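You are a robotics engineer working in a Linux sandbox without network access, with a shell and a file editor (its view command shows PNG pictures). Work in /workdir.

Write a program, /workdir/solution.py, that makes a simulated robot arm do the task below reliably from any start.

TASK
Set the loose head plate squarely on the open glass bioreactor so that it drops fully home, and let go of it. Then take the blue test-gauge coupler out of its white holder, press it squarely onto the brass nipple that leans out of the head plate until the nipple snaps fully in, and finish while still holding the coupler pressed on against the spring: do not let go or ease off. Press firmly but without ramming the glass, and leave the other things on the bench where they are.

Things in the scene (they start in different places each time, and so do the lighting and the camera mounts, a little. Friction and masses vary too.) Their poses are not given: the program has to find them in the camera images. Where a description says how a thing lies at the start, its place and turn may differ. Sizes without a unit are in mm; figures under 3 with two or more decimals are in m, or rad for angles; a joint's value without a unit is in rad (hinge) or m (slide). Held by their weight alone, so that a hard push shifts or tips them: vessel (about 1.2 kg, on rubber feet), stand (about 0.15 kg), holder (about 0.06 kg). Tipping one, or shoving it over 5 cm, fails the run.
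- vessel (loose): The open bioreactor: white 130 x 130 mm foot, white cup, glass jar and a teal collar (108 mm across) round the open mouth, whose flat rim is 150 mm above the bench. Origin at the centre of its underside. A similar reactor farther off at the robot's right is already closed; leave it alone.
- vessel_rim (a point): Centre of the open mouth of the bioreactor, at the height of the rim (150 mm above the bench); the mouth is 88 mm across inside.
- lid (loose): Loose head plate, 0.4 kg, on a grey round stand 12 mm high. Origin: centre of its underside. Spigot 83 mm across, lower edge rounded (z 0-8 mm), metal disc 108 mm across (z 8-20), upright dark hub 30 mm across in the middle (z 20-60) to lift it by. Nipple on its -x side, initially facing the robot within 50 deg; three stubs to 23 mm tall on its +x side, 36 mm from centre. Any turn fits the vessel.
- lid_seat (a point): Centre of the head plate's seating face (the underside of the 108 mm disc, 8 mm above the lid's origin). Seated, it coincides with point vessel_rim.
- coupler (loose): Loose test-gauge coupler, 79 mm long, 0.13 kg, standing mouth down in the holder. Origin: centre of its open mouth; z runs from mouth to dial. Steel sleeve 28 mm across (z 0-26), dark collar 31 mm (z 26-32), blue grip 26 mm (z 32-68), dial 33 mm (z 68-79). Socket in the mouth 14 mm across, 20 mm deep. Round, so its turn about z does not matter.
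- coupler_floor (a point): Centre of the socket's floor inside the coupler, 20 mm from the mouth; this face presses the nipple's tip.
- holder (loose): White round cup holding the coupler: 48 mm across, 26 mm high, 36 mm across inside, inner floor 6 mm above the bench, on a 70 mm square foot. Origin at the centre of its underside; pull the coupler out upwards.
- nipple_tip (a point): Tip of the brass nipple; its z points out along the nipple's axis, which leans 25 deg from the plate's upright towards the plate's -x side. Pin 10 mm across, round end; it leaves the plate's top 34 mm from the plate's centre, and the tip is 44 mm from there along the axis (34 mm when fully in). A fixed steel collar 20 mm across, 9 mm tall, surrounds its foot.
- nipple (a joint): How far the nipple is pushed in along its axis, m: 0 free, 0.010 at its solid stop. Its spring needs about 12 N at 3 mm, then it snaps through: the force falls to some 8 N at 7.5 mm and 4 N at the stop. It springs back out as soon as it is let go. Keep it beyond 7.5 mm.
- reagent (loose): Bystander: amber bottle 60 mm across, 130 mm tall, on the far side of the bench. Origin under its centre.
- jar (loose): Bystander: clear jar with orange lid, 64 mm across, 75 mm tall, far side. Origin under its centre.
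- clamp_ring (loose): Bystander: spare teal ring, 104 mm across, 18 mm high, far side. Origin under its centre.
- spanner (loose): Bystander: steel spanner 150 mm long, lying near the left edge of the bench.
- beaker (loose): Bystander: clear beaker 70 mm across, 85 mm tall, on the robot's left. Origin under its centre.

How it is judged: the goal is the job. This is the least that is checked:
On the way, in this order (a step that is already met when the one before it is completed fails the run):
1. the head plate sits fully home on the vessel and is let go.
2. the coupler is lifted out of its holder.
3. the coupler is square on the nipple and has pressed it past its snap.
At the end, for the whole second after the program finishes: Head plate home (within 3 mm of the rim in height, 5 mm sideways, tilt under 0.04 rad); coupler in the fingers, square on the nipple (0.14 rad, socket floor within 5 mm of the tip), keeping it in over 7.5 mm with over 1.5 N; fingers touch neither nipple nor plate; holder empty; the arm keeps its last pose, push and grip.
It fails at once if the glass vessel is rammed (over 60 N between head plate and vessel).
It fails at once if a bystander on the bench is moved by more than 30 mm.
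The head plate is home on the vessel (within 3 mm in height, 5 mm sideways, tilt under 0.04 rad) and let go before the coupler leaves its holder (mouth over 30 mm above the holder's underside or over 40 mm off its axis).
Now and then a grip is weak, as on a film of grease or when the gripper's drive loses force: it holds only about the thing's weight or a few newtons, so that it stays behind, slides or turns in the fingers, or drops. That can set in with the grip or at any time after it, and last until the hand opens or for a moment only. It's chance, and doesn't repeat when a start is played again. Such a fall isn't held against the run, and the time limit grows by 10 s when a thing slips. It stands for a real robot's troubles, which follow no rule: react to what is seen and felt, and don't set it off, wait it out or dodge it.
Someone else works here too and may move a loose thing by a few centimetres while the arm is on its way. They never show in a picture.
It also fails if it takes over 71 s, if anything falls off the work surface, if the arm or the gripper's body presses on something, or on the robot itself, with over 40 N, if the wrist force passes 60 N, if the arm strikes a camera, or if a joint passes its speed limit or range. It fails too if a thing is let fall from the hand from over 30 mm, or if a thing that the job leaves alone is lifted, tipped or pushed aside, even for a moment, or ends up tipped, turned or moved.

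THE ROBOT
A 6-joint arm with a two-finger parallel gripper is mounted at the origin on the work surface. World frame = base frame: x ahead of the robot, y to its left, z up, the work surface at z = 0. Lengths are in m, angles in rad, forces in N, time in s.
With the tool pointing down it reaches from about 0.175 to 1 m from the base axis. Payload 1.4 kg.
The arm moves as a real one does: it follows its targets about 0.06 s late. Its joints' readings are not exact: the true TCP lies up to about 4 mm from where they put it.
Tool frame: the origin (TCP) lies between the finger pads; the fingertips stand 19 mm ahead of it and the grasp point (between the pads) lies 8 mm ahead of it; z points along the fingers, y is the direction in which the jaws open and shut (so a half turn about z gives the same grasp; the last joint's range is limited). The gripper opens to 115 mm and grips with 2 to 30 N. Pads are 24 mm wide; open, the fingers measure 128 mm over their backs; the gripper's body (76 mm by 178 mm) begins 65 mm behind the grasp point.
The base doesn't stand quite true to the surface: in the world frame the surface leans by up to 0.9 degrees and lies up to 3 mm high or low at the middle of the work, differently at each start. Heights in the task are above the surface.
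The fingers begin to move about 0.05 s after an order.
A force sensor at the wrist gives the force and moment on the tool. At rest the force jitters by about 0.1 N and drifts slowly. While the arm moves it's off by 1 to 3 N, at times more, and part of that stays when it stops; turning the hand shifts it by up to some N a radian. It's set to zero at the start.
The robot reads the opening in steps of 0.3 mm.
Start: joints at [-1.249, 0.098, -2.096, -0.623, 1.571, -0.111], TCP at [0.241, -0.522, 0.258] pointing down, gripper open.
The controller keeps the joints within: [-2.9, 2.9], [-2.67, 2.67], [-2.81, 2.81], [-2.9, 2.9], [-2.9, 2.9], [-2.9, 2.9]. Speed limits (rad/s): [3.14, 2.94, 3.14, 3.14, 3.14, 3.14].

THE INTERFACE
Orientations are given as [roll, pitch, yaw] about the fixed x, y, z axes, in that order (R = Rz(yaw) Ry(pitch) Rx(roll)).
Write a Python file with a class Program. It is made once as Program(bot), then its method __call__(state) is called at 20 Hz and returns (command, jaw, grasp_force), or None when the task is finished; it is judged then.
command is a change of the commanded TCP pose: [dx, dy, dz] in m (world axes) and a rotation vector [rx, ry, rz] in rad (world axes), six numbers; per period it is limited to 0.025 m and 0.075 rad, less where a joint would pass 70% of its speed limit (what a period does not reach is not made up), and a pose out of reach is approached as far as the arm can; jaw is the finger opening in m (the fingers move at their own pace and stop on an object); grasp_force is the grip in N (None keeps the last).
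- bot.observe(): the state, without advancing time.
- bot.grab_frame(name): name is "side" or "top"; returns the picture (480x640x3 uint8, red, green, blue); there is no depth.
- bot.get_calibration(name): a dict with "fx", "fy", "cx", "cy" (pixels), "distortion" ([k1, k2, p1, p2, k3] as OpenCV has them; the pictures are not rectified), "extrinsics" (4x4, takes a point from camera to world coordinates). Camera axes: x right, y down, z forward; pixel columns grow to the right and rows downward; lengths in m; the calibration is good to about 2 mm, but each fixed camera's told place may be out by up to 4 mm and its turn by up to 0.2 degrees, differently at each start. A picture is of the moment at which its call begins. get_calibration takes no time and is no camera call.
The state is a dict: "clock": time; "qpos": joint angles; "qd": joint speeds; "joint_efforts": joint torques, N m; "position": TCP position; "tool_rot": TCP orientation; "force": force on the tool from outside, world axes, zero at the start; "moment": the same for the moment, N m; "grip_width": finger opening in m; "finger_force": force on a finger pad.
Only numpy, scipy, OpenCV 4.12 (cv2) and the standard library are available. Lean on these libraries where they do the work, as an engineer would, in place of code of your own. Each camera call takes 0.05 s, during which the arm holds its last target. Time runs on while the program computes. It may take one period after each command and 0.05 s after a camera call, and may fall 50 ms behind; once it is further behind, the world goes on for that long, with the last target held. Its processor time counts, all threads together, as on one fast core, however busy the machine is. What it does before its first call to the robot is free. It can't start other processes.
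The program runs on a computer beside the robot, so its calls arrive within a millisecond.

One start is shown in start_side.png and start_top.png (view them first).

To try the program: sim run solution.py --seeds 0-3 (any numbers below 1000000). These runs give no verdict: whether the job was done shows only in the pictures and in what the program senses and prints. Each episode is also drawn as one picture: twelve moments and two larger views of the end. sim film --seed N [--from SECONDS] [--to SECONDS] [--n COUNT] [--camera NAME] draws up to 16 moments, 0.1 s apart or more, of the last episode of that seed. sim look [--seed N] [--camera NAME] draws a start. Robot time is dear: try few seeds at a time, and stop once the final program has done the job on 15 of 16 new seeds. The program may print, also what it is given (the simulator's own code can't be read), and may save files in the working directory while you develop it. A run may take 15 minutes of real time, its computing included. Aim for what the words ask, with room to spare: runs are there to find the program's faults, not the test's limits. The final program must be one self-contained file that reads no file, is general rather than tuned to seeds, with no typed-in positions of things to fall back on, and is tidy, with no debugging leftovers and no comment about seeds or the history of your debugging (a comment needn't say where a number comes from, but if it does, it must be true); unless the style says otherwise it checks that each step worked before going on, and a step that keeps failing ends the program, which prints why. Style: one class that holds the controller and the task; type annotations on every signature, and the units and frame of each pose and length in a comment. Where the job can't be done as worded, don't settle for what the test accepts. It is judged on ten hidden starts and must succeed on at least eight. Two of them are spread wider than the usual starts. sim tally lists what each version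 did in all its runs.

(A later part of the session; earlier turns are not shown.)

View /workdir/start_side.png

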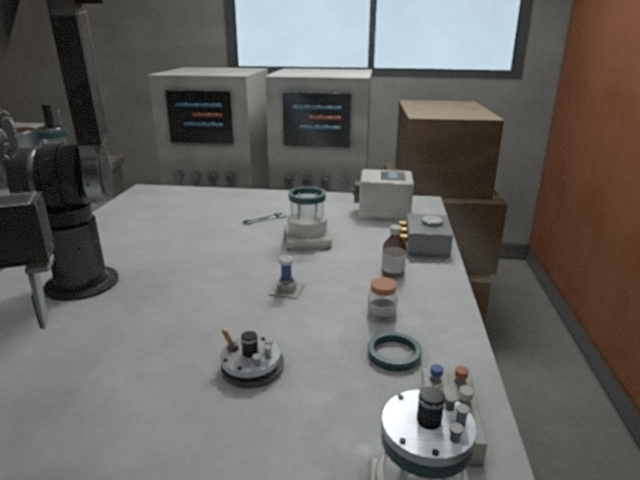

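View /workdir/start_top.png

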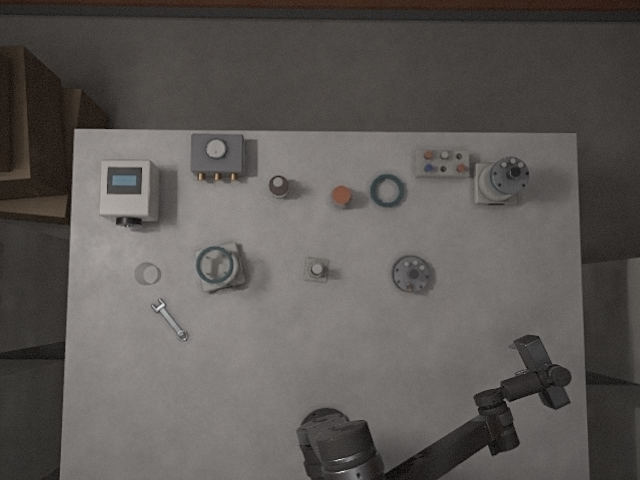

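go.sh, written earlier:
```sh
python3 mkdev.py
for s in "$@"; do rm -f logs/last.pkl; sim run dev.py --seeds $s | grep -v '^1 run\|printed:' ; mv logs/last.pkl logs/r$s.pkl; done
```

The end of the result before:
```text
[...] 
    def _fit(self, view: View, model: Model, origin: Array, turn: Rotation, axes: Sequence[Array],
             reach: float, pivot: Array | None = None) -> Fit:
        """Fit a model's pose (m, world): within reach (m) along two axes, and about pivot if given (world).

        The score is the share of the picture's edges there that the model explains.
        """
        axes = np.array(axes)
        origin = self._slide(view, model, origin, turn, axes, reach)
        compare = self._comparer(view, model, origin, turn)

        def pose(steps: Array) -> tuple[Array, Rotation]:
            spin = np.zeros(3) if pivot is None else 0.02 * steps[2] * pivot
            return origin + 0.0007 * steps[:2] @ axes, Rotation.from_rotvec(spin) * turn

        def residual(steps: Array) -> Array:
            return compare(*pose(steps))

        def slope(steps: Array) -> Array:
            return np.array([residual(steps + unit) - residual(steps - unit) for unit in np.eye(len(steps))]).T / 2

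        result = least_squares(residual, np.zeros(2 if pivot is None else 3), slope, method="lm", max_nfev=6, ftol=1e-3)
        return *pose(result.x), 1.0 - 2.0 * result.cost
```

```bash
cd /workdir; sim run solution.py --seeds 121-125; sim tally | tail -2; python3 -c "
import cv2,glob,numpy as np
ims=[]
for s in range(110,126):
    f=sorted(glob.glob(f'pics/film_*_{s}.png'))[-1]
    im=cv2.imread(f); 
    b=im[-450:,:1200].copy()
    cv2.putText(b,str(s),(10,60),0,1.2,(0,0,255),3)
    ims.append(b)
print(im.shape)
for k in range(2):
    g=ims[8*k:8*k+8]
    m=np.vstack([np.hstack(g[i:i+2]) for i in range(0,8,2)])
    cv2.imwrite(f'mont{k}.png',m)
"
```

```bash
cd /workdir; sed -n 286,470p solution.py
```

```text
seed 121: ran (46.01 s, 1.91 s of it while the program computed)
  peaks (forces smoothed over 0.04 s; joint_speed as a share of its limit): {'wrist_N': 15.72, 'joint_speed': 0.38}; upsets: ['vessel was moved 15 mm at 17.8 s']
  printed:
      8.6 s  the head plate slipped out
     20.3 s  the head plate did not drop into the mouth
     30.0 s  head plate is home
     44.7 s  gave 0.0 mm sideways, went 10.9 mm under load, stopped 31.7 mm past the tip at 16.0 N
     44.7 s  coupler is pressed on and held
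seed 122: ran (65.67 s, 2.72 s of it while the program computed)
  peaks (forces smoothed over 0.04 s; joint_speed as a share of its limit): {'wrist_N': 15.71, 'joint_speed': 0.44}; upsets: ['vessel was moved 25 mm at 12.0 s']
  printed:
     14.3 s  the head plate did not drop into the mouth
     19.8 s  the head plate did not drop into the mouth
     29.4 s  the head plate is not home
     39.6 s  the head plate did not drop into the mouth
     49.5 s  head plate is home
     64.4 s  gave 0.0 mm sideways, went 10.6 mm under load, stopped 32.3 mm past the tip at 15.7 N
     64.4 s  coupler is pressed on and held
seed 123: ran (32.76 s, 1.46 s of it while the program computed)
  peaks (forces smoothed over 0.04 s; joint_speed as a share of its limit): {'wrist_N': 16.15, 'joint_speed': 0.39}; upsets: ['vessel was moved 18 mm at 8.6 s']
  printed:
     17.0 s  head plate is home
     31.5 s  gave 0.0 mm sideways, went 11.2 mm under load, stopped 31.9 mm past the tip at 16.7 N
     31.5 s  coupler is pressed on and held
seed 124: ran (33.93 s, 1.93 s of it while the program computed)
  peaks (forces smoothed over 0.04 s; joint_speed as a share of its limit): {'wrist_N': 16.02, 'joint_speed': 0.36}
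  printed:
     18.3 s  head plate is home
     32.6 s  gave 0.0 mm sideways, went 11.4 mm under load, stopped 31.4 mm past the tip at 16.3 N
     32.6 s  coupler is pressed on and held
seed 125: ran (37.56 s, 1.86 s of it while the program computed)
  peaks (forces smoothed over 0.04 s; joint_speed as a share of its limit): {'wrist_N': 15.42, 'joint_speed': 0.41}; upsets: ['vessel was moved 32 mm at 10.9 s']
  printed:
     11.4 s  the head plate did not drop into the mouth
     21.1 s  head plate is home
     36.3 s  gave 0.0 mm sideways, went 11.3 mm under load, stopped 32.3 mm past the tip at 15.7 N
     36.3 s  coupler is pressed on and held
seed 121 drawn, picture: /workdir/pics/film_65_121.png
seed 122 drawn, picture: /workdir/pics/film_65_122.png
seed 123 drawn, picture: /workdir/pics/film_65_123.png
seed 124 drawn, picture: /workdir/pics/film_65_124.png
seed 125 drawn, picture: /workdir/pics/film_65_125.png
5 run
version 17, dev.py: 1 runs, on seeds 109; peak wrist force 7 N, highest fall 0 mm, largest shift of a thing to be left alone 0 mm
version 18, solution.py as it stands: 17 runs, on seeds 109-125; peak wrist force 17 N, highest fall 1 mm, largest shift of a thing to be left alone 0 mm
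(1125, 1200, 3)
```

```text

    def _take_off_nipple(self) -> Steps:
        """Fetch a coupler that may have stayed behind on the nipple."""
        axis, turn, entry = self._entry()
        yield from self._set_jaw(0.050)
        if (yield from self._approach(entry - (SOCKET_DEPTH - 0.002) * axis, turn)):
            yield from self._set_jaw(0.0)
        if not self._holding():
            yield from self._set_jaw(0.050)
        yield from self._move(entry + 0.030 * axis, turn, 0.25)

    def _snap(self, axis: Array, entry: Array) -> Steps:
        """Slide the socket over the nipple and push through its stroke; axis and entry (m) as from _entry."""
        free = self._force()
        yield from self._push(-axis, free, 5.0, SOCKET_DEPTH + 0.006, 0.018)
        if (entry - self._hand()[0]) @ axis < 0.5 * SOCKET_DEPTH:
            return self._failed("the nipple did not enter the socket")
        # A coupler that has turned in the fingers forces the hand aside as it slides on.
        aside = np.linalg.norm(np.cross(self.target - entry, axis))
        if aside > 0.0015 and self._upright(self.grasp_turn) and self.state["clock"] < LAST_REGRIP:
            return self._failed("the coupler went on askew")
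        stroke = yield from self._push(-axis, free, PRESS, 3.0 * STROKE, 0.012)
        if stroke < 0.7 * STROKE or not self._holding():
            return self._failed("the nipple did not snap to its stop")
        self._say(f"gave {1000 * aside:.1f} mm sideways, went {1000 * stroke:.1f} mm under load, "
                  f"stopped {1000 * (entry - self._hand()[0]) @ axis:.1f} mm past the tip "
                  f"at {(self._force() - free) @ axis:.1f} N")
        return True

    def _return_coupler(self) -> Steps:
        """Stand the coupler back in its holder, feeling for the opening in case it hangs askew."""
        place, turn = self.coupler + COLLAR_GRASP, self.holder_turn
        yield from self._rise()
        yield from self._move(np.append(place[:2], TRAVEL_HEIGHT), turn)
        for aside in (0.0, 0.006, -0.006, 0.012, -0.012, 0.0):
            yield from self._move(place + 0.036 * Z + turn.apply(aside * X), turn, 0.35)
            yield from self._wait(2)
            yield from self._push(-Z, self._force(), 5.0, 0.042, 0.030)
            if (self._hand()[0] - place)[2] < 0.012 or not self._holding():
                break
            yield from self._move(self.target + 0.008 * Z, turn)
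        yield from self._set_jaw(0.060)

    def _entry(self) -> tuple[Array, Rotation, Array]:
        """Nipple axis, hand turn and TCP (m), world frame, with the held coupler's mouth at the nipple's tip."""
        square = self.lid_turn * Rotation.from_rotvec(-LEAN * Y)
        tip = self.lid + self.lid_turn.apply(NIPPLE_TIP)
        return square.apply(Z), square * self.grasp_turn, tip + square.apply(self.grasp)

    def _clearance(self, place: Array, turn: Rotation) -> float:
        """Gap (m) between the vessel and the body of an upright hand at a pose (m, world)."""
        centre = turn.inv().apply(self.vessel - place)[:2]
        return float(min(np.linalg.norm(centre - np.clip(centre, *box)) for box in BODY_OUTLINE)) - VESSEL_RADIUS

    @staticmethod
    def _upright(turn: Rotation) -> bool:
        return bool(turn.apply(Z)[2] > 0.7)

    # ---------------------------------------------------------------- motion

    @staticmethod
    def _yaw(angle: float) -> Rotation:
        return Rotation.from_rotvec(angle * Z)

    def _facing(self, place: Array) -> Rotation:
        """Upright turn whose x points from the base to place (m, world)."""
        return self._yaw(np.arctan2(place[1], place[0]))

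    def _hand(self) -> tuple[Array, Rotation]:
        """Measured pose of the hand (m, world)."""
        tool = Rotation.from_euler("xyz", self.state["tool_rot"])
        return np.array(self.state["position"]), tool * Rotation.from_rotvec(np.pi * X)

    def _force(self) -> Array:
        """Force on the tool (N, world)."""
        return np.array(self.state["force"])

    def _holding(self) -> bool:
        return HELD_WIDTH[0] < self.state["grip_width"] < HELD_WIDTH[1]

    def _step(self, shift: Array, spin: Array = 0.0 * Z) -> Steps:
        """Change the commanded pose by shift (m) and spin (rad), world frame, for one period."""
        self.target = self.target + shift
        self.target_turn = Rotation.from_rotvec(spin) * self.target_turn
        yield np.concatenate([shift, spin]), self.jaw, GRIP

    def _wait(self, periods: int) -> Steps:
        for _ in range(periods):
            yield from self._step(np.zeros(3))

    def _set_jaw(self, opening: float) -> Steps:
        """Move the fingers to opening (m) or onto a thing, and wait until they stop."""
        self.jaw = opening
        yield from self._wait(2)
        for _ in range(25):
            before = self.state["grip_width"]
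            yield from self._wait(1)
            if abs(self.state["grip_width"] - before) < 0.0008:
                return

    def _move(self, place: Array, turn: Rotation, speed: float = 0.55) -> Steps:
        """Minimum-jerk move to a hand pose (m, world) at up to speed (m/s); False if it bumps."""
        shift, spin = place - self.target, (turn * self.target_turn.inv()).as_rotvec()
        length, angle = np.linalg.norm(shift), np.linalg.norm(spin)
        share = np.polyval(MINIMUM_JERK, np.linspace(0.0, 1.0, 41))
        path = self.target + np.outer(share, shift)
        base = np.arctan2(path[:, 1], path[:, 0])
        swing = 40.0 * np.abs(np.diff([base, base - share * spin[2]])).max()  # of the first and the last joint
        duration = max(1.875 * length / speed, 1.875 * angle / 1.3, swing / 1.9, PERIOD,
                       np.sqrt(5.8 * length / min(0.9, 2.5 * speed)), np.sqrt(5.8 * angle / 4.0))
        phase = np.linspace(0.0, 1.0, int(np.ceil(duration / PERIOD)) + 1)
        free = self._force()
        for share in np.diff(np.polyval(MINIMUM_JERK, phase)):
            yield from self._step(share * shift, share * spin)
            if (free - self._force()) @ shift > (5.0 + 17.0 * speed) * length + 1e-6:
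                yield from self._step(self.state["position"] - self.target - 0.002 * shift / length)
                return False
        return True

    def _approach(self, place: Array, turn: Rotation) -> Steps:
        """Move gently to a hand pose (m, world) and take out what error is left; False if it bumps."""
        if not (yield from self._move(place, turn, 0.085)):
            return False
        yield from self._wait(4)
        self.target, self.target_turn = self._hand()
        return (yield from self._move(place, turn))

    def _rise(self) -> Steps:
        """Go straight up to the height at which the hand and its load clear everything."""
        if self.target[2] < TRAVEL_HEIGHT - 0.005:
            yield from self._move(np.append(self.target[:2], TRAVEL_HEIGHT), self.target_turn, 0.35)

    def _touch(self, reach: float, speed: float = 0.014) -> Steps:
        """Go down at speed (m/s) by up to reach (m) until the fingertips touch; the TCP there (m, world) or None."""
        free = self._force()
        for _ in range(int(reach / (speed * PERIOD))):
            yield from self._step(-speed * PERIOD * Z)
            if (self._force() - free)[2] > 3.0:
                touch = self._hand()[0]
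                for _ in range(12):  # back off until the fingertips are free
                    yield from self._step(0.0003 * Z)
                    if (self._force() - free)[2] < 1.5:
                        break
                return touch
        return None

    def _push(self, direction: Array, free: Array, force: float, reach: float, speed: float) -> Steps:
        """Advance along direction (world) at speed (m/s), giving way sideways, until force (N) stops the hand.

        free is the sensor's reading without contact (N, world). Returns the way (m) made under
        load, or zero if the hand goes further than reach (m) or does not come to rest.
        """
        start, steady, depths, contact = self._hand()[0], 0, [], reach
        for _ in range(int((reach / speed + 3.0) / PERIOD)):
            felt = self._force() - free
            load = -felt @ direction
            sideways = felt + load * direction
            size = np.linalg.norm(sideways)
            give = sideways / (size + 1e-9) * np.clip(7e-5 * (size - 1.0), 0.0, 4e-4)
            advance = speed * PERIOD if load < 1.5 else np.clip(4e-5 * (force - load), -0.001, speed * PERIOD)
            depths.append((self._hand()[0] - start) @ direction)
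            if load > 3.0:
                contact = min(contact, depths[-1])
            steady = steady + 1 if -1.5 < load - force < 5.0 else 0
            if steady >= 6 and abs(depths[-1] - depths[-6]) < 0.0003:
                return depths[-1] - contact
            if depths[-1] > reach:
                break
            yield from self._step(advance * direction + give)
        return 0.0

    # --------------------------------------------------------------- looking

    def _picture(self, name: str) -> View:
        frames = [self.bot.grab_frame(name) for _ in range(2)]
        return np.mean(frames, axis=0, dtype=np.float32), self.cameras[name]

    def _stand_off(self, place: Array, gap: float) -> Steps:
        """Bring the hand to rest gap (m) short of place (m, world), as the top camera sees it."""
        outward = self._facing(place).apply(X)
        sight = self._on_sight_line(place, TRAVEL_HEIGHT + 0.08)
        stand = sight - min(gap, sight @ outward - 0.25) * outward
        yield from self._rise()
        yield from self._move(np.append(stand[:2], TRAVEL_HEIGHT), self._facing(stand))
        yield from self._wait(4)
```

View /workdir/mont0.png

View /workdir/mont1.png

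```bash
cd /workdir; sed -n 470,592p solution.py; sim film --seed 122 --from 12 --to 50 --n 16 --camera side
```

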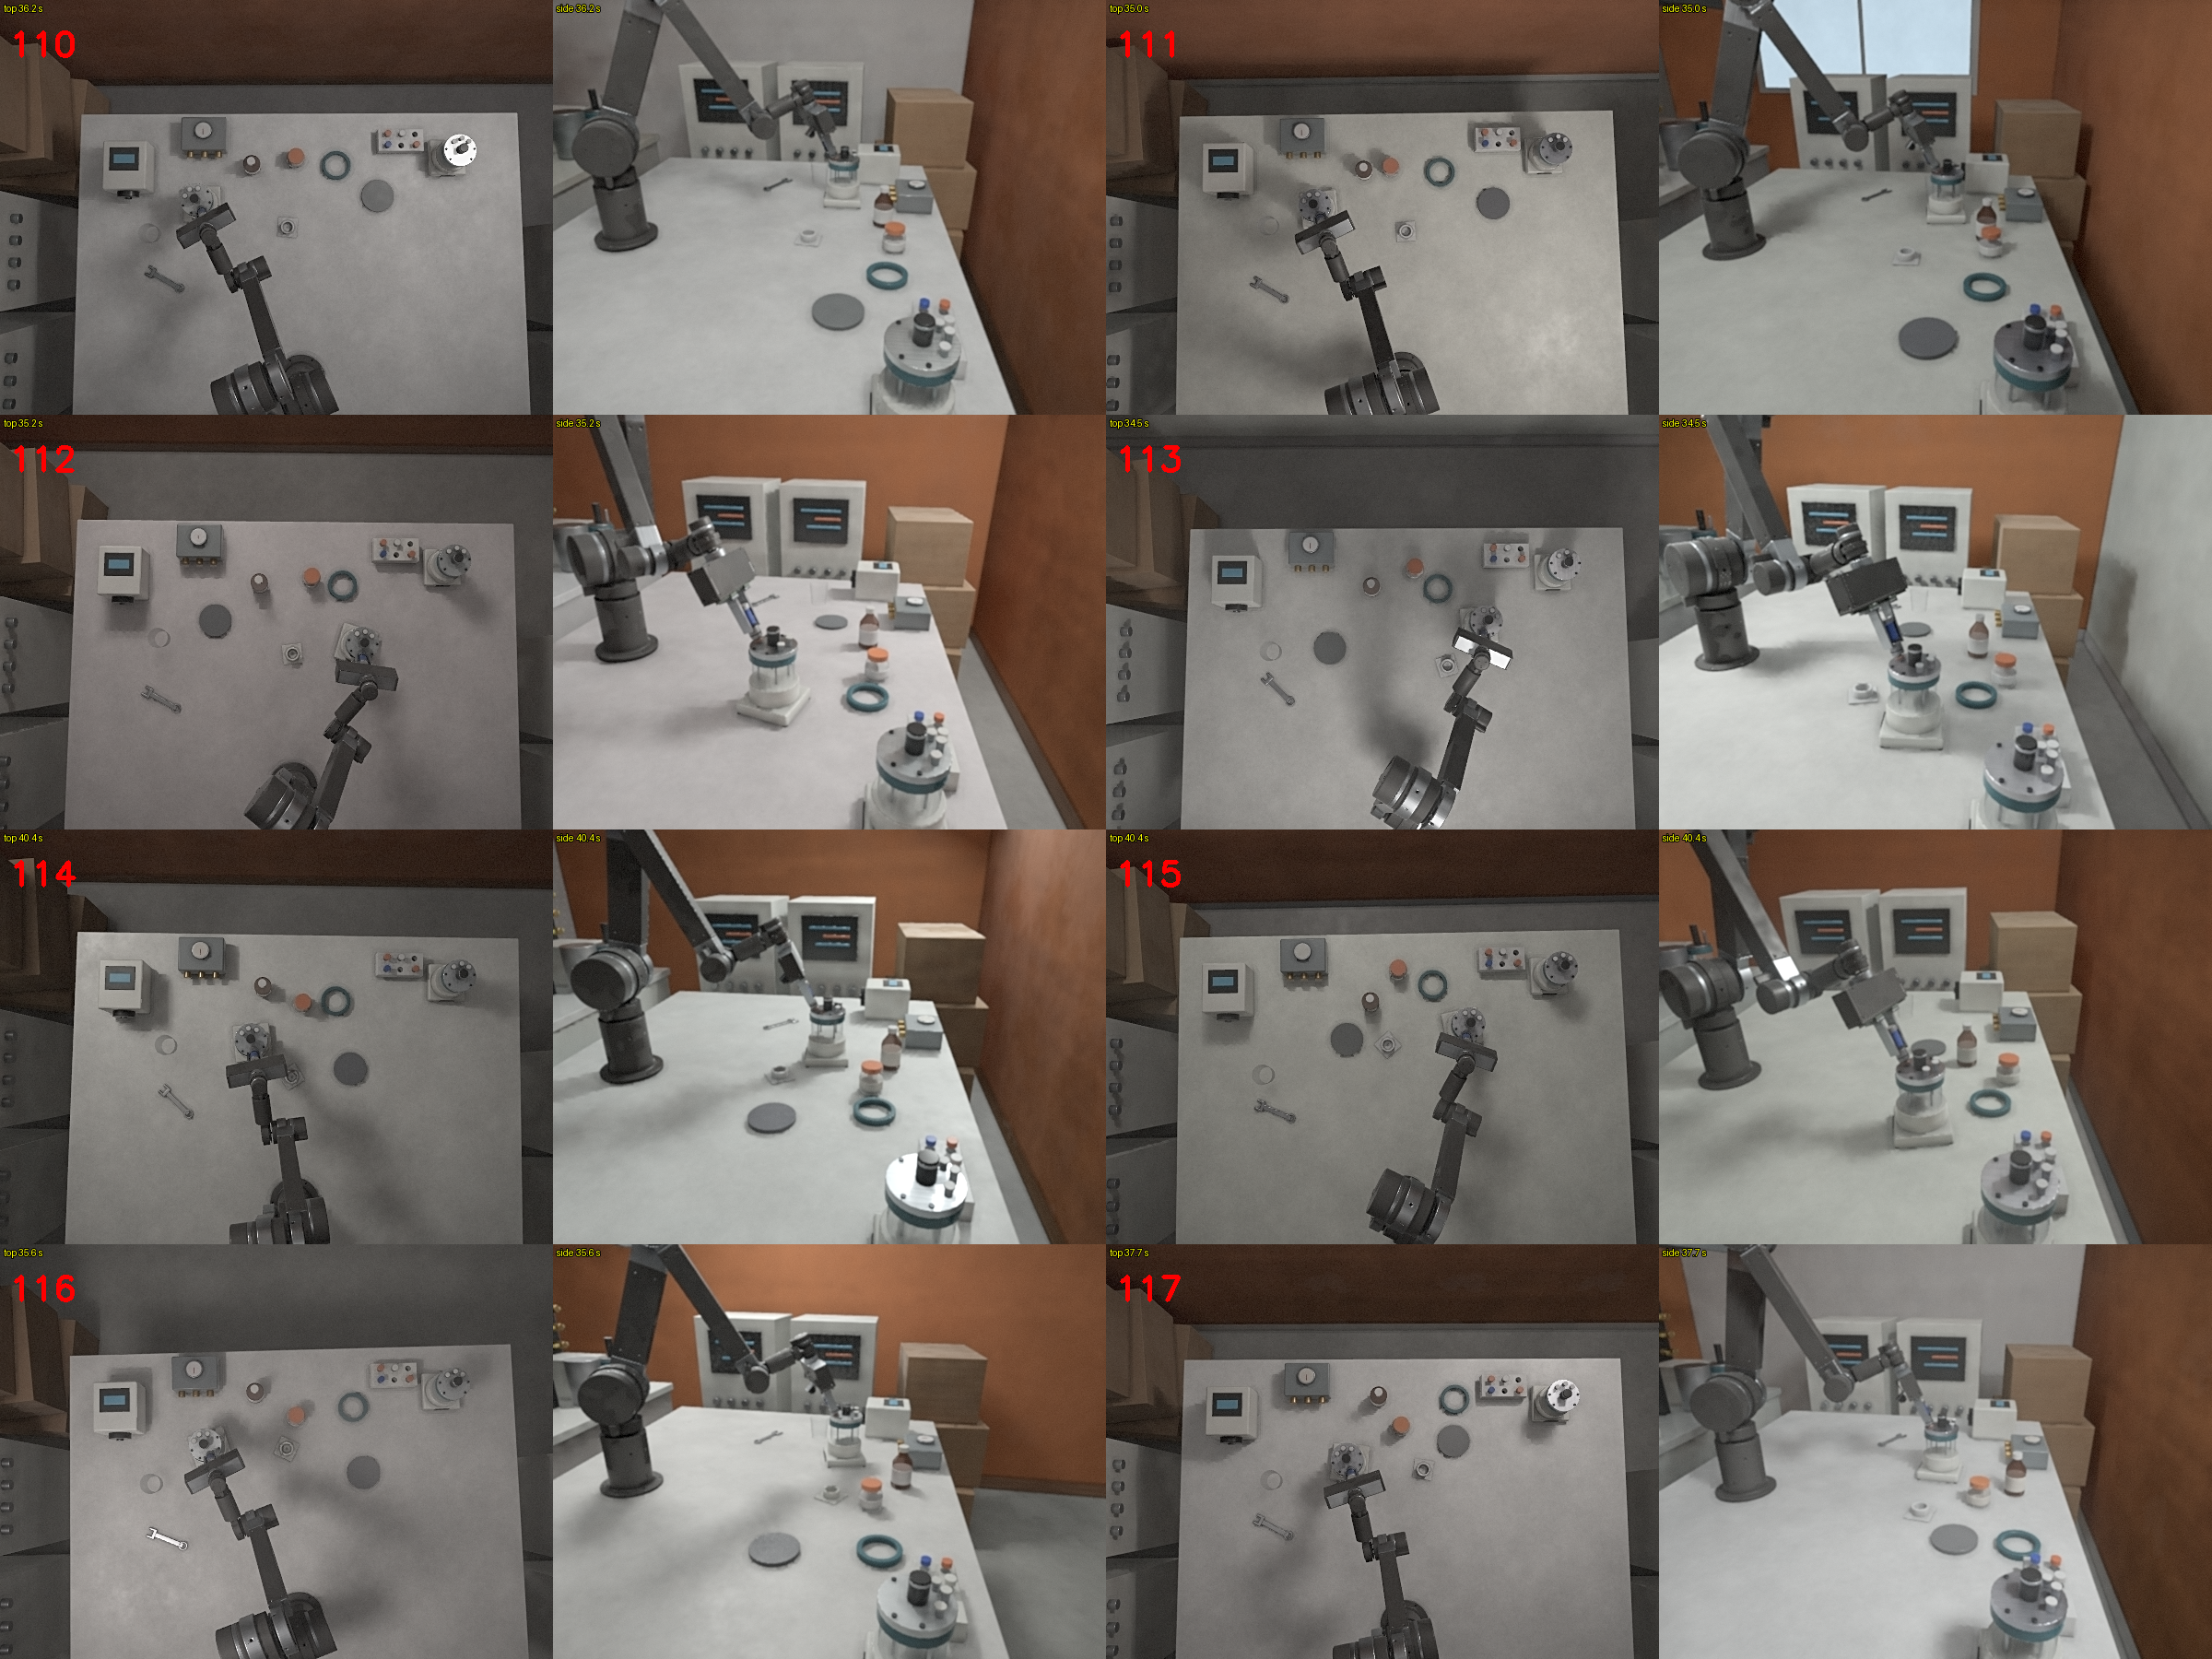

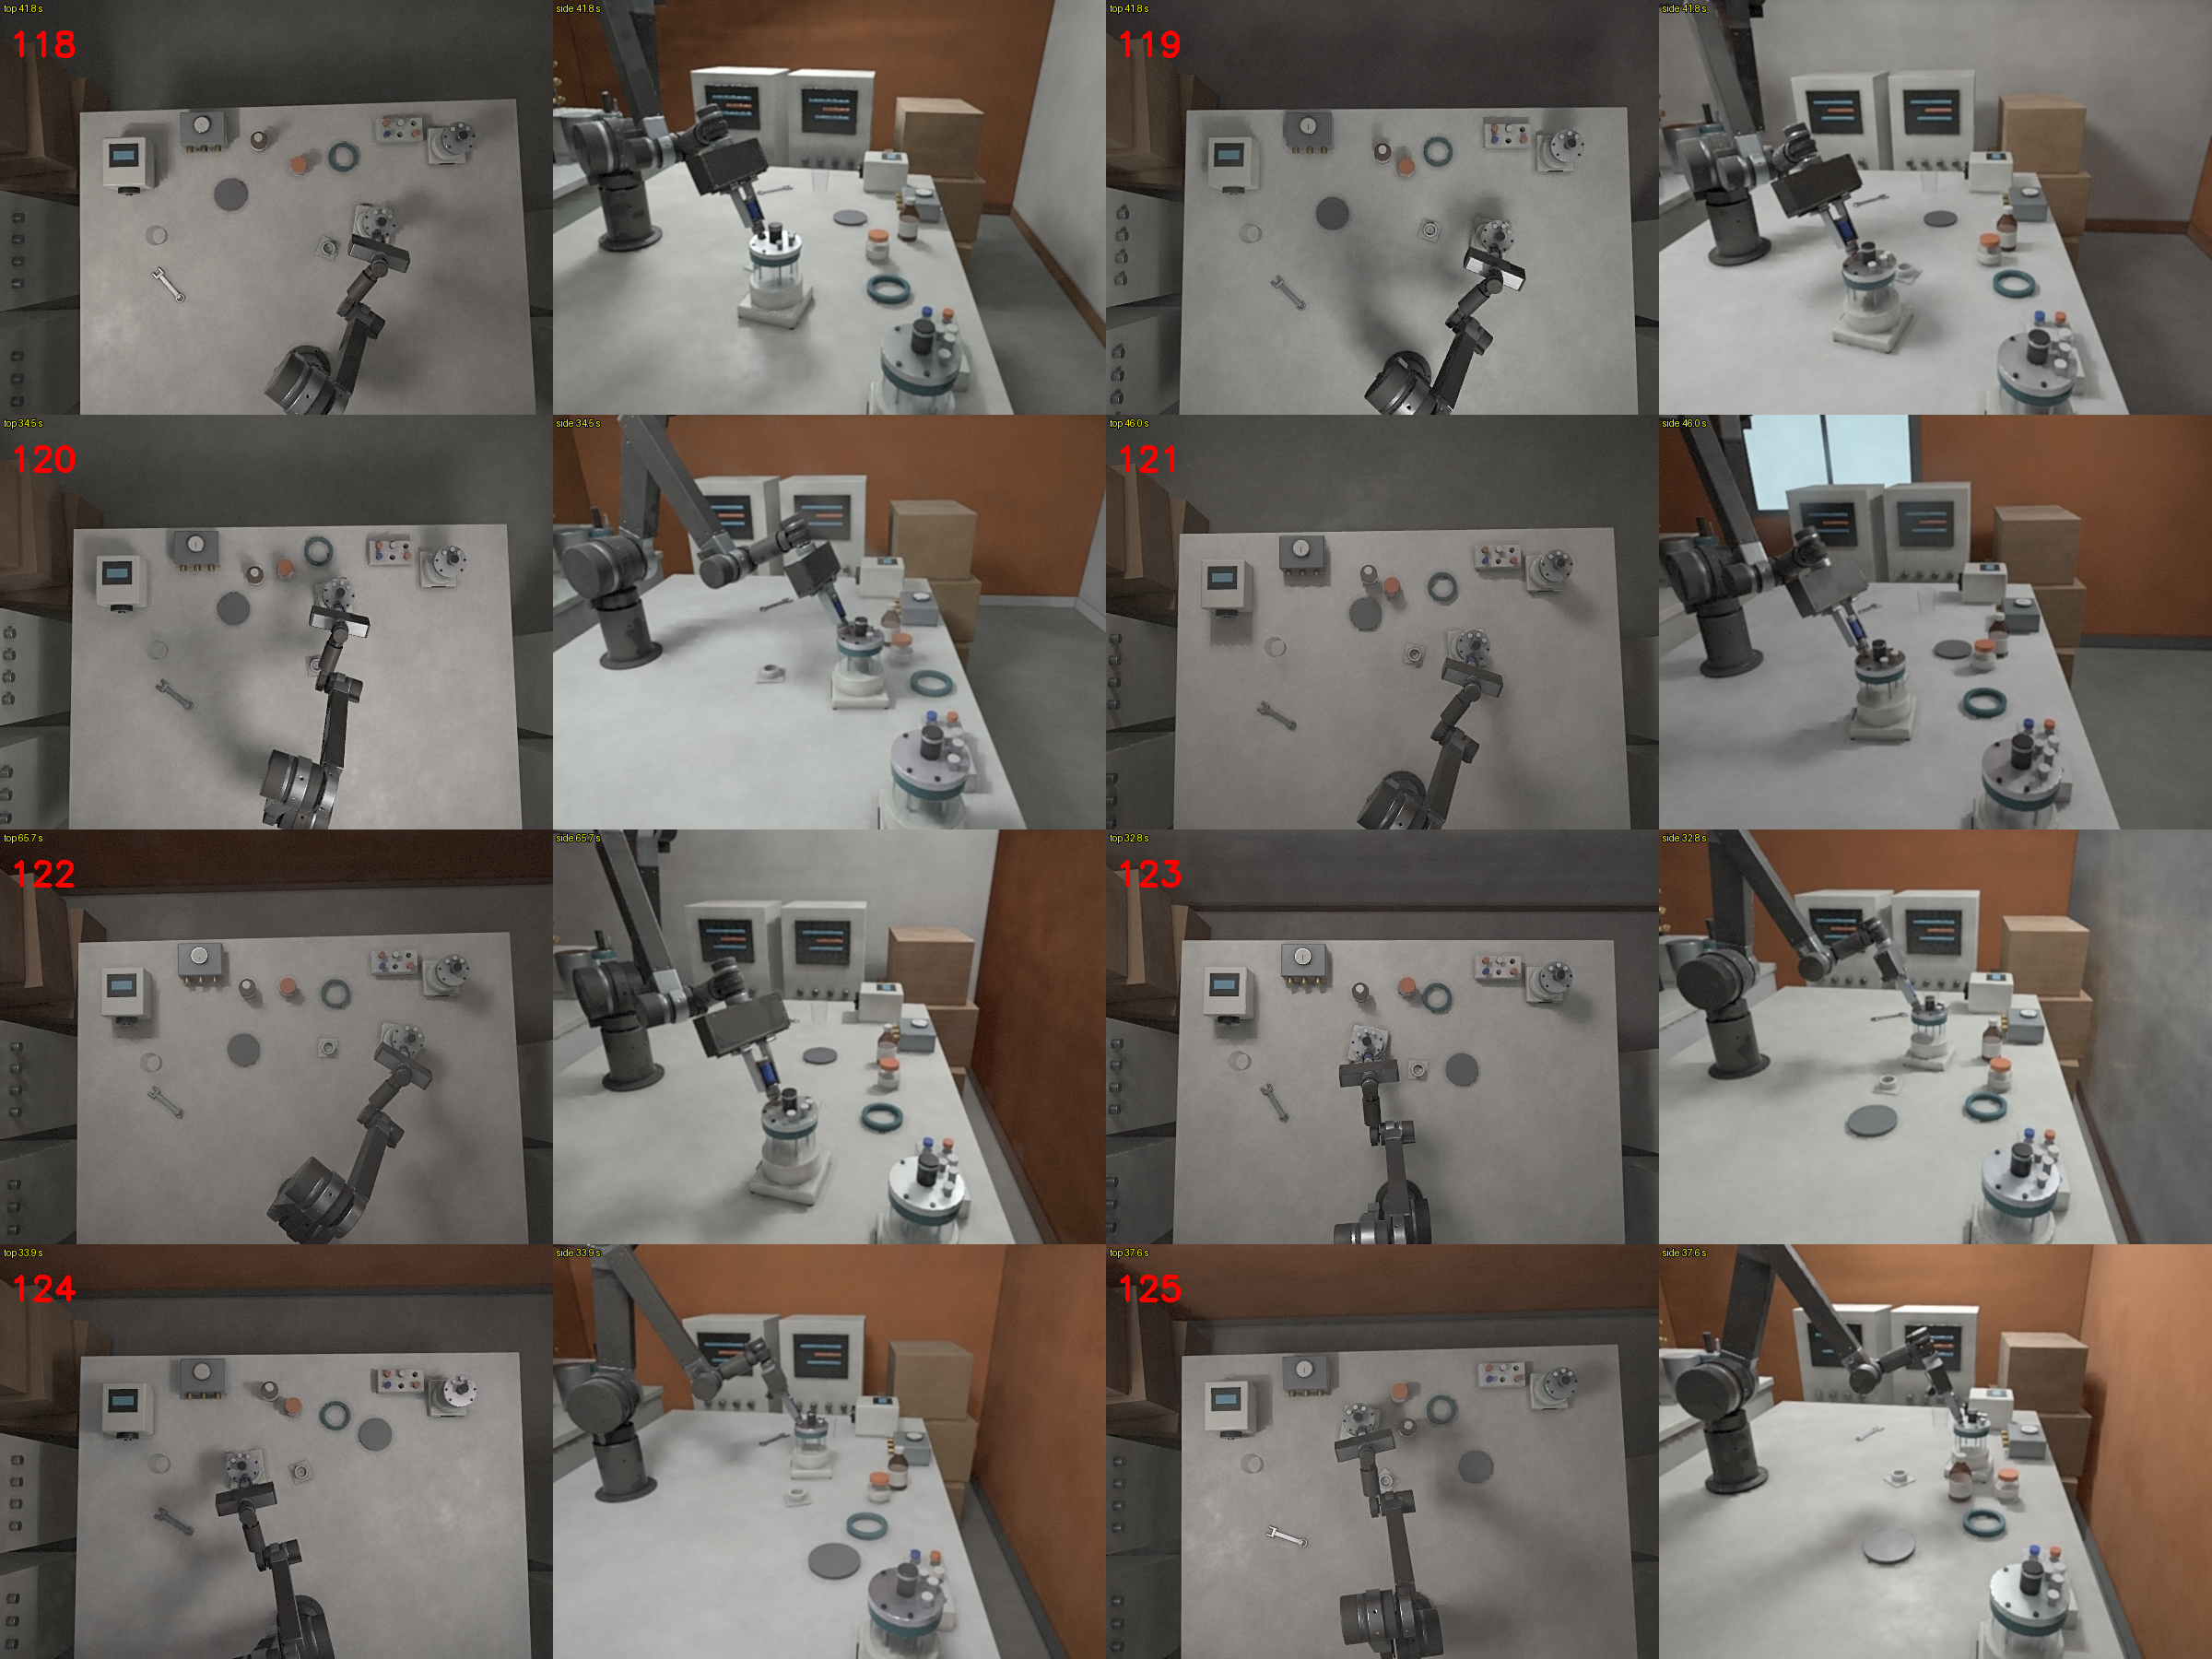

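```text
        yield from self._wait(4)

    def _inspect(self, name: str, place: Array, gap: float) -> Steps:
        """Look, from gap (m) short of it, for a thing expected near place (m, world).

        Returns its origin (m, world), its turn (world) and a test of whether it has since been moved.
        """
        find = {"vessel": self._find_vessel, "head plate": self._find_lid, "coupler": self._find_coupler}[name]
        for _ in range(4):
            yield from self._stand_off(place, gap)
            side, top = self._picture("side"), self._picture("top")
            self._register(top)
            fit = find(top, side, place)
            if fit is None:
                gap += 0.07
                continue
            clear, place = (fit[0] - place) @ self._facing(place).apply(X) > -0.015 or gap > 0.2, fit[0]
            if clear:
                break
        origin, turn, _ = self._require(fit, f"the {name}")
        if name == "coupler":
            return origin, turn, self._watch_blue(side, origin + turn.apply(BLUE_MIDDLE * Z))

        model = self.models["seated head plate" if name == "head plate" and origin[2] > RIM_HEIGHT / 2 else name]
        axes = self._side_axes(origin)
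        seen, _, score = self._fit(side, model, origin, turn, axes, 0.020)

        def moved() -> bool:
            now, _, score_now = self._fit(self._picture("side"), model, seen, turn, axes, 0.050)
            return score_now > 0.45 and score > 0.45 and np.linalg.norm(now - seen) > 0.004

        return self._on_sight_line(origin, seen[2]), turn, moved

    def _watch_blue(self, side: View, middle: Array) -> Callable[[], bool]:
        """A test of whether the blue grip, now at middle (m, world), shows elsewhere; fingers may hide it."""
        across, up = self._side_axes(middle)
        u, v = np.mgrid[-0.07:0.07:0.002, -0.05:0.05:0.002]
        grid = middle + u[..., None] * across + v[..., None] * up
        blue = self._blueness(self._sample(side, grid))
        level = max(0.5 * blue.max(), 0.05)
        before = grid[blue > level]

        def moved() -> bool:
            now = grid[self._blueness(self._sample(self._picture("side"), grid)) > level]
            return min(len(before), len(now)) > 50 and np.linalg.norm(now.mean(0) - before.mean(0)) > 0.014
        return moved

    def _follow_lid(self) -> Steps:
        """Find the seated head plate again, from further back if need be; how far (m) it has moved."""
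        before, self.offset = self.lid, self.vessel_offset
        fit = self._find_lid(self._picture("top"), self._picture("side"), before)
        origin, self.lid_turn, _ = fit or (yield from self._inspect("head plate", before, 0.150))
        if origin[2] < RIM_HEIGHT / 2:
            raise RuntimeError("the head plate is no longer on the vessel")
        self.lid = self._on_sight_line(origin, before[2])
        self.vessel = self.lid + SEAT * Z
        return float(np.linalg.norm(self.lid - before))

    def _on_sight_line(self, place: Array, height: float) -> Array:
        """The point at height (m, world) that the top camera sees in line with place (m, world)."""
        camera = self.cameras["top"]["extrinsics"][:3, 3]
        return camera + (place - camera) * (camera[2] - height) / (camera[2] - place[2])

    def _register(self, top: View) -> None:
        """Measure how far the top camera sees the gripper from where the joints put it."""
        self.state = self.bot.observe()
        place, turn = self._hand()
        known = self.offset is not None
        seen, _, score = self._fit(top, self.models["gripper"], place + (self.offset if known else 0.0),
                                   turn, (X, Y), 0.006 if known else 0.018)
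        if score > 0.45:
            self.offset = seen - place

    def _side_axes(self, place: Array) -> tuple[Array, Array]:
        """The level and the upright direction (world) across the side camera's view of place (m, world)."""
        across = np.cross(place - self.cameras["side"]["extrinsics"][:3, 3], Z)
        return across / np.linalg.norm(across), Z

    def _find_vessel(self, top: View, side: View, near: Array | None) -> Fit | None:
        """The teal ring that both cameras see at the height of the rim."""
        grid = self._grid(RIM_HEIGHT, near)

        def ring(view: View) -> Array:
            plan = self._sample(view, grid - 0.004 * Z)
            teal = (plan[..., 1:].mean(-1) - plan[..., 0]) / (plan.mean(-1) + 20.0)
            return self._correlate(np.clip(teal, 0.0, 0.3), (0.044, 0.054, 0.064), (0, 1, 0))
        place = self._peaks(ring(top) + ndimage.maximum_filter(ring(side), 9), grid, 1)[0]
        return self._best([self._fit(top, self.models["vessel"], place, Rotation.identity(), (X, Y), 0.006)], 0.4)

    def _find_lid(self, top: View, side: View, near: Array | None) -> Fit | None:
        """The head plate, on the vessel or near the bench, found by its dark hub."""
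        grid = self._grid(STAND_HEIGHT + HUB_TOP, near)
        response = self._correlate(self._sample(top, grid).mean(-1), (0.015, 0.028), (0, 1))
        fits = []
        for hub in self._peaks(response, grid, 5 if near is None else 3):
            raised = self._on_sight_line(hub, self.vessel[2] - SEAT + HUB_TOP)
            seated = np.linalg.norm((raised - self.vessel)[:2]) < 0.075
            origin = (raised if seated else hub) - HUB_TOP * Z
            model = self.models["seated head plate" if seated else "head plate"]
            fits.append(self._fit_lid(top, model, origin))
            if fits[-1][2] > 0.52:
                break
        return self._best(fits, 0.42) or (None if near is None else self._find_lid(top, side, None))

    def _fit_lid(self, top: View, model: Model, origin: Array) -> Fit:
        """Fit the plate near origin (m, world): centre it, then refine the likeliest of all its turns."""
        origin = self._fit(top, model, origin, Rotation.identity(), (X, Y), 0.006)[0]
        compare = self._comparer(top, model, origin, Rotation.identity())
        angles = np.linspace(-np.pi, np.pi, 60, endpoint=False)
        misfit = np.array([np.linalg.norm(compare(origin, self._yaw(angle))) for angle in angles])
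        dips = misfit == ndimage.minimum_filter1d(misfit, 5, mode="wrap")
        likeliest = angles[dips][np.argsort(misfit[dips])[:2]]
        return max((self._fit(top, model, origin, self._yaw(angle), (X, Y), 0.004, Z) for angle in likeliest),
                   key=lambda fit: fit[2])

    def _find_coupler(self, top: View, side: View, _: Array) -> Fit | None:
        """The coupler, standing about where its holder was, or lying anywhere if it may have fallen."""
        return (self._find_lying(top) if self.disturbed else None) or self._find_standing(top, side, self.coupler)

    def _find_lying(self, top: View) -> Fit | None:
        """A fallen coupler: its blue grip shows from above, with the dark collar and shiny sleeve at one end."""
        grid = self._grid(LYING_HEIGHT, None)
        blue = self._blueness(self._sample(top, grid))
picture: /workdir/pics/part_1_122.png
```

View /workdir/pics/part_1_122.png

```bash
cd /workdir; cat go.sh; cat show.py; ls; ls logs; sed -n '/^import pickle/,$p' dev.py | head -120
```

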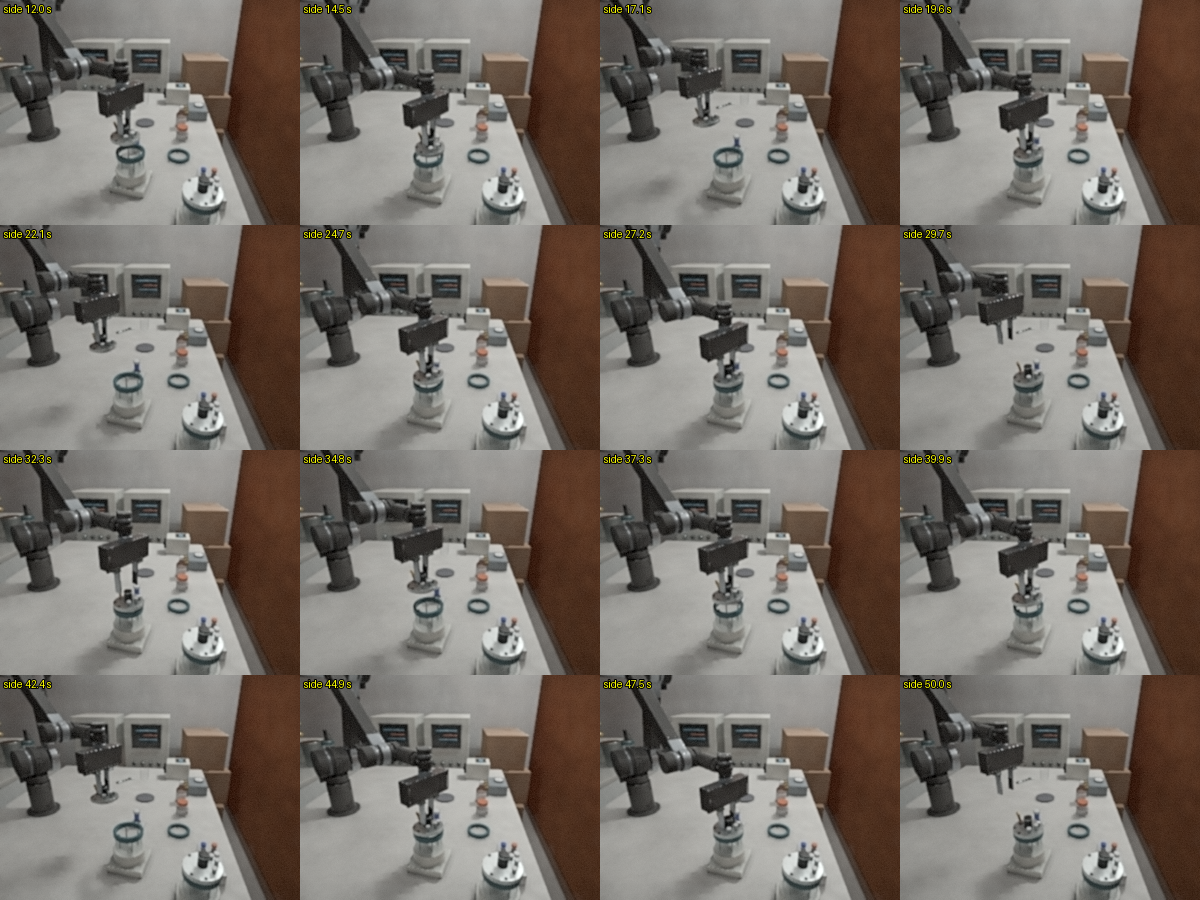

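```text
python3 mkdev.py
for s in "$@"; do rm -f logs/last.pkl; sim run dev.py --seeds $s | grep -v '^1 run\|printed:' ; mv logs/last.pkl logs/r$s.pkl; done
import pickle,sys,numpy as np
np.set_printoptions(precision=2,suppress=True,linewidth=200)
L,P,C,N=pickle.load(open(f'logs/r{sys.argv[1]}.pkl','rb'));k=int(sys.argv[4]) if len(sys.argv)>4 else 1
for l in L[::k]:
  if float(sys.argv[2])<=l['clock']<=float(sys.argv[3]): print(f"{l['clock']:.2f}",l['tag'][-22:],(l['position']*1e3).round(1),((l['position']-l['cmd'])*1e3).round(1),l['force'].round(1),l['moment'],round(l['grip_width']*1e3,1),round(l['finger_force'],1))
data
dev.py
drop.py
dump.py
exp1.py
exp2.py
exp3.py
go.sh
hand.pkl
logs
mkdev.py
mkdrop.py
mont0.png
mont1.png
off.py
off2.py
percep.py
pics
pp.py
pt.py
show.py
solution.py
start_side.png
start_top.png
t1.py
t2.py
t3.py
t4.py
t5.py
t6.py
v0.py
v1.py
wid.py
z.png
z2.png
z_cou.png
z_lid.png
z_side.png
z_top.png
z_ves.png
d10.pkl
d8.pkl
e2.pkl
g0.pkl
g1.pkl
g2.pkl
r0.pkl
r1.pkl
r10.pkl
r109.pkl
r11.pkl
r2.pkl
r3.pkl
r3a.pkl
r4.pkl
r5.pkl
r6.pkl
r7.pkl
r8.pkl
r9.pkl
import pickle, glob, os
np.set_printoptions(precision=1, suppress=True)
_Base = Program
class Program(_Base):
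    def __init__(self, bot):
        self.log=[]; self.pics=[]; self.notes=[]
        super().__init__(bot)
    def _say(self, t):
        self.notes.append((self.state['clock'],t)); super()._say(t)
    def _picture(self, name):
        v=super()._picture(name)
        if len(self.pics)<60: self.pics.append((name,v[0].round().astype('u1'),self.state))
        return v
    def __call__(self, st):
        g=self.steps; names=[]
        while g is not None and hasattr(g,'gi_code'): names.append(g.gi_code.co_name); g=g.gi_yieldfrom
        self.log.append(dict(st,cmd=self.target.copy(),tag='/'.join(names[1:-1])))
        c=super().__call__(st)
        if c is not None and FAULT: c=self.fault(c,st,self.log[-1]['tag'])
        if c is None and not hasattr(self,'tail'): self.tail=TAIL
        if c is None and self.tail>0:
            self.tail-=1; return np.zeros(6), self.jaw, GRIP
        if c is None or (st['clock']>68 and not hasattr(self,'saved')):
            self.saved=1
            pickle.dump((self.log,self.pics,self.cameras,self.notes),open('/workdir/logs/last.pkl','wb'))
        return c
    def fault(self,c,st,tag):
        key,delay,kind,length=FAULT
        if not hasattr(self,'t0') and key in tag: self.t0=st['clock']+delay
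        if hasattr(self,'t0') and st['clock']>=self.t0 and not hasattr(self,'over'):
            if c[1]>0 or st['clock']>self.t0+length: self.over=1; return c
            return (c[0],0.04,30) if kind=='open' else (c[0],0.0,2.0)
        return c
TAIL=20
FAULT=None
```

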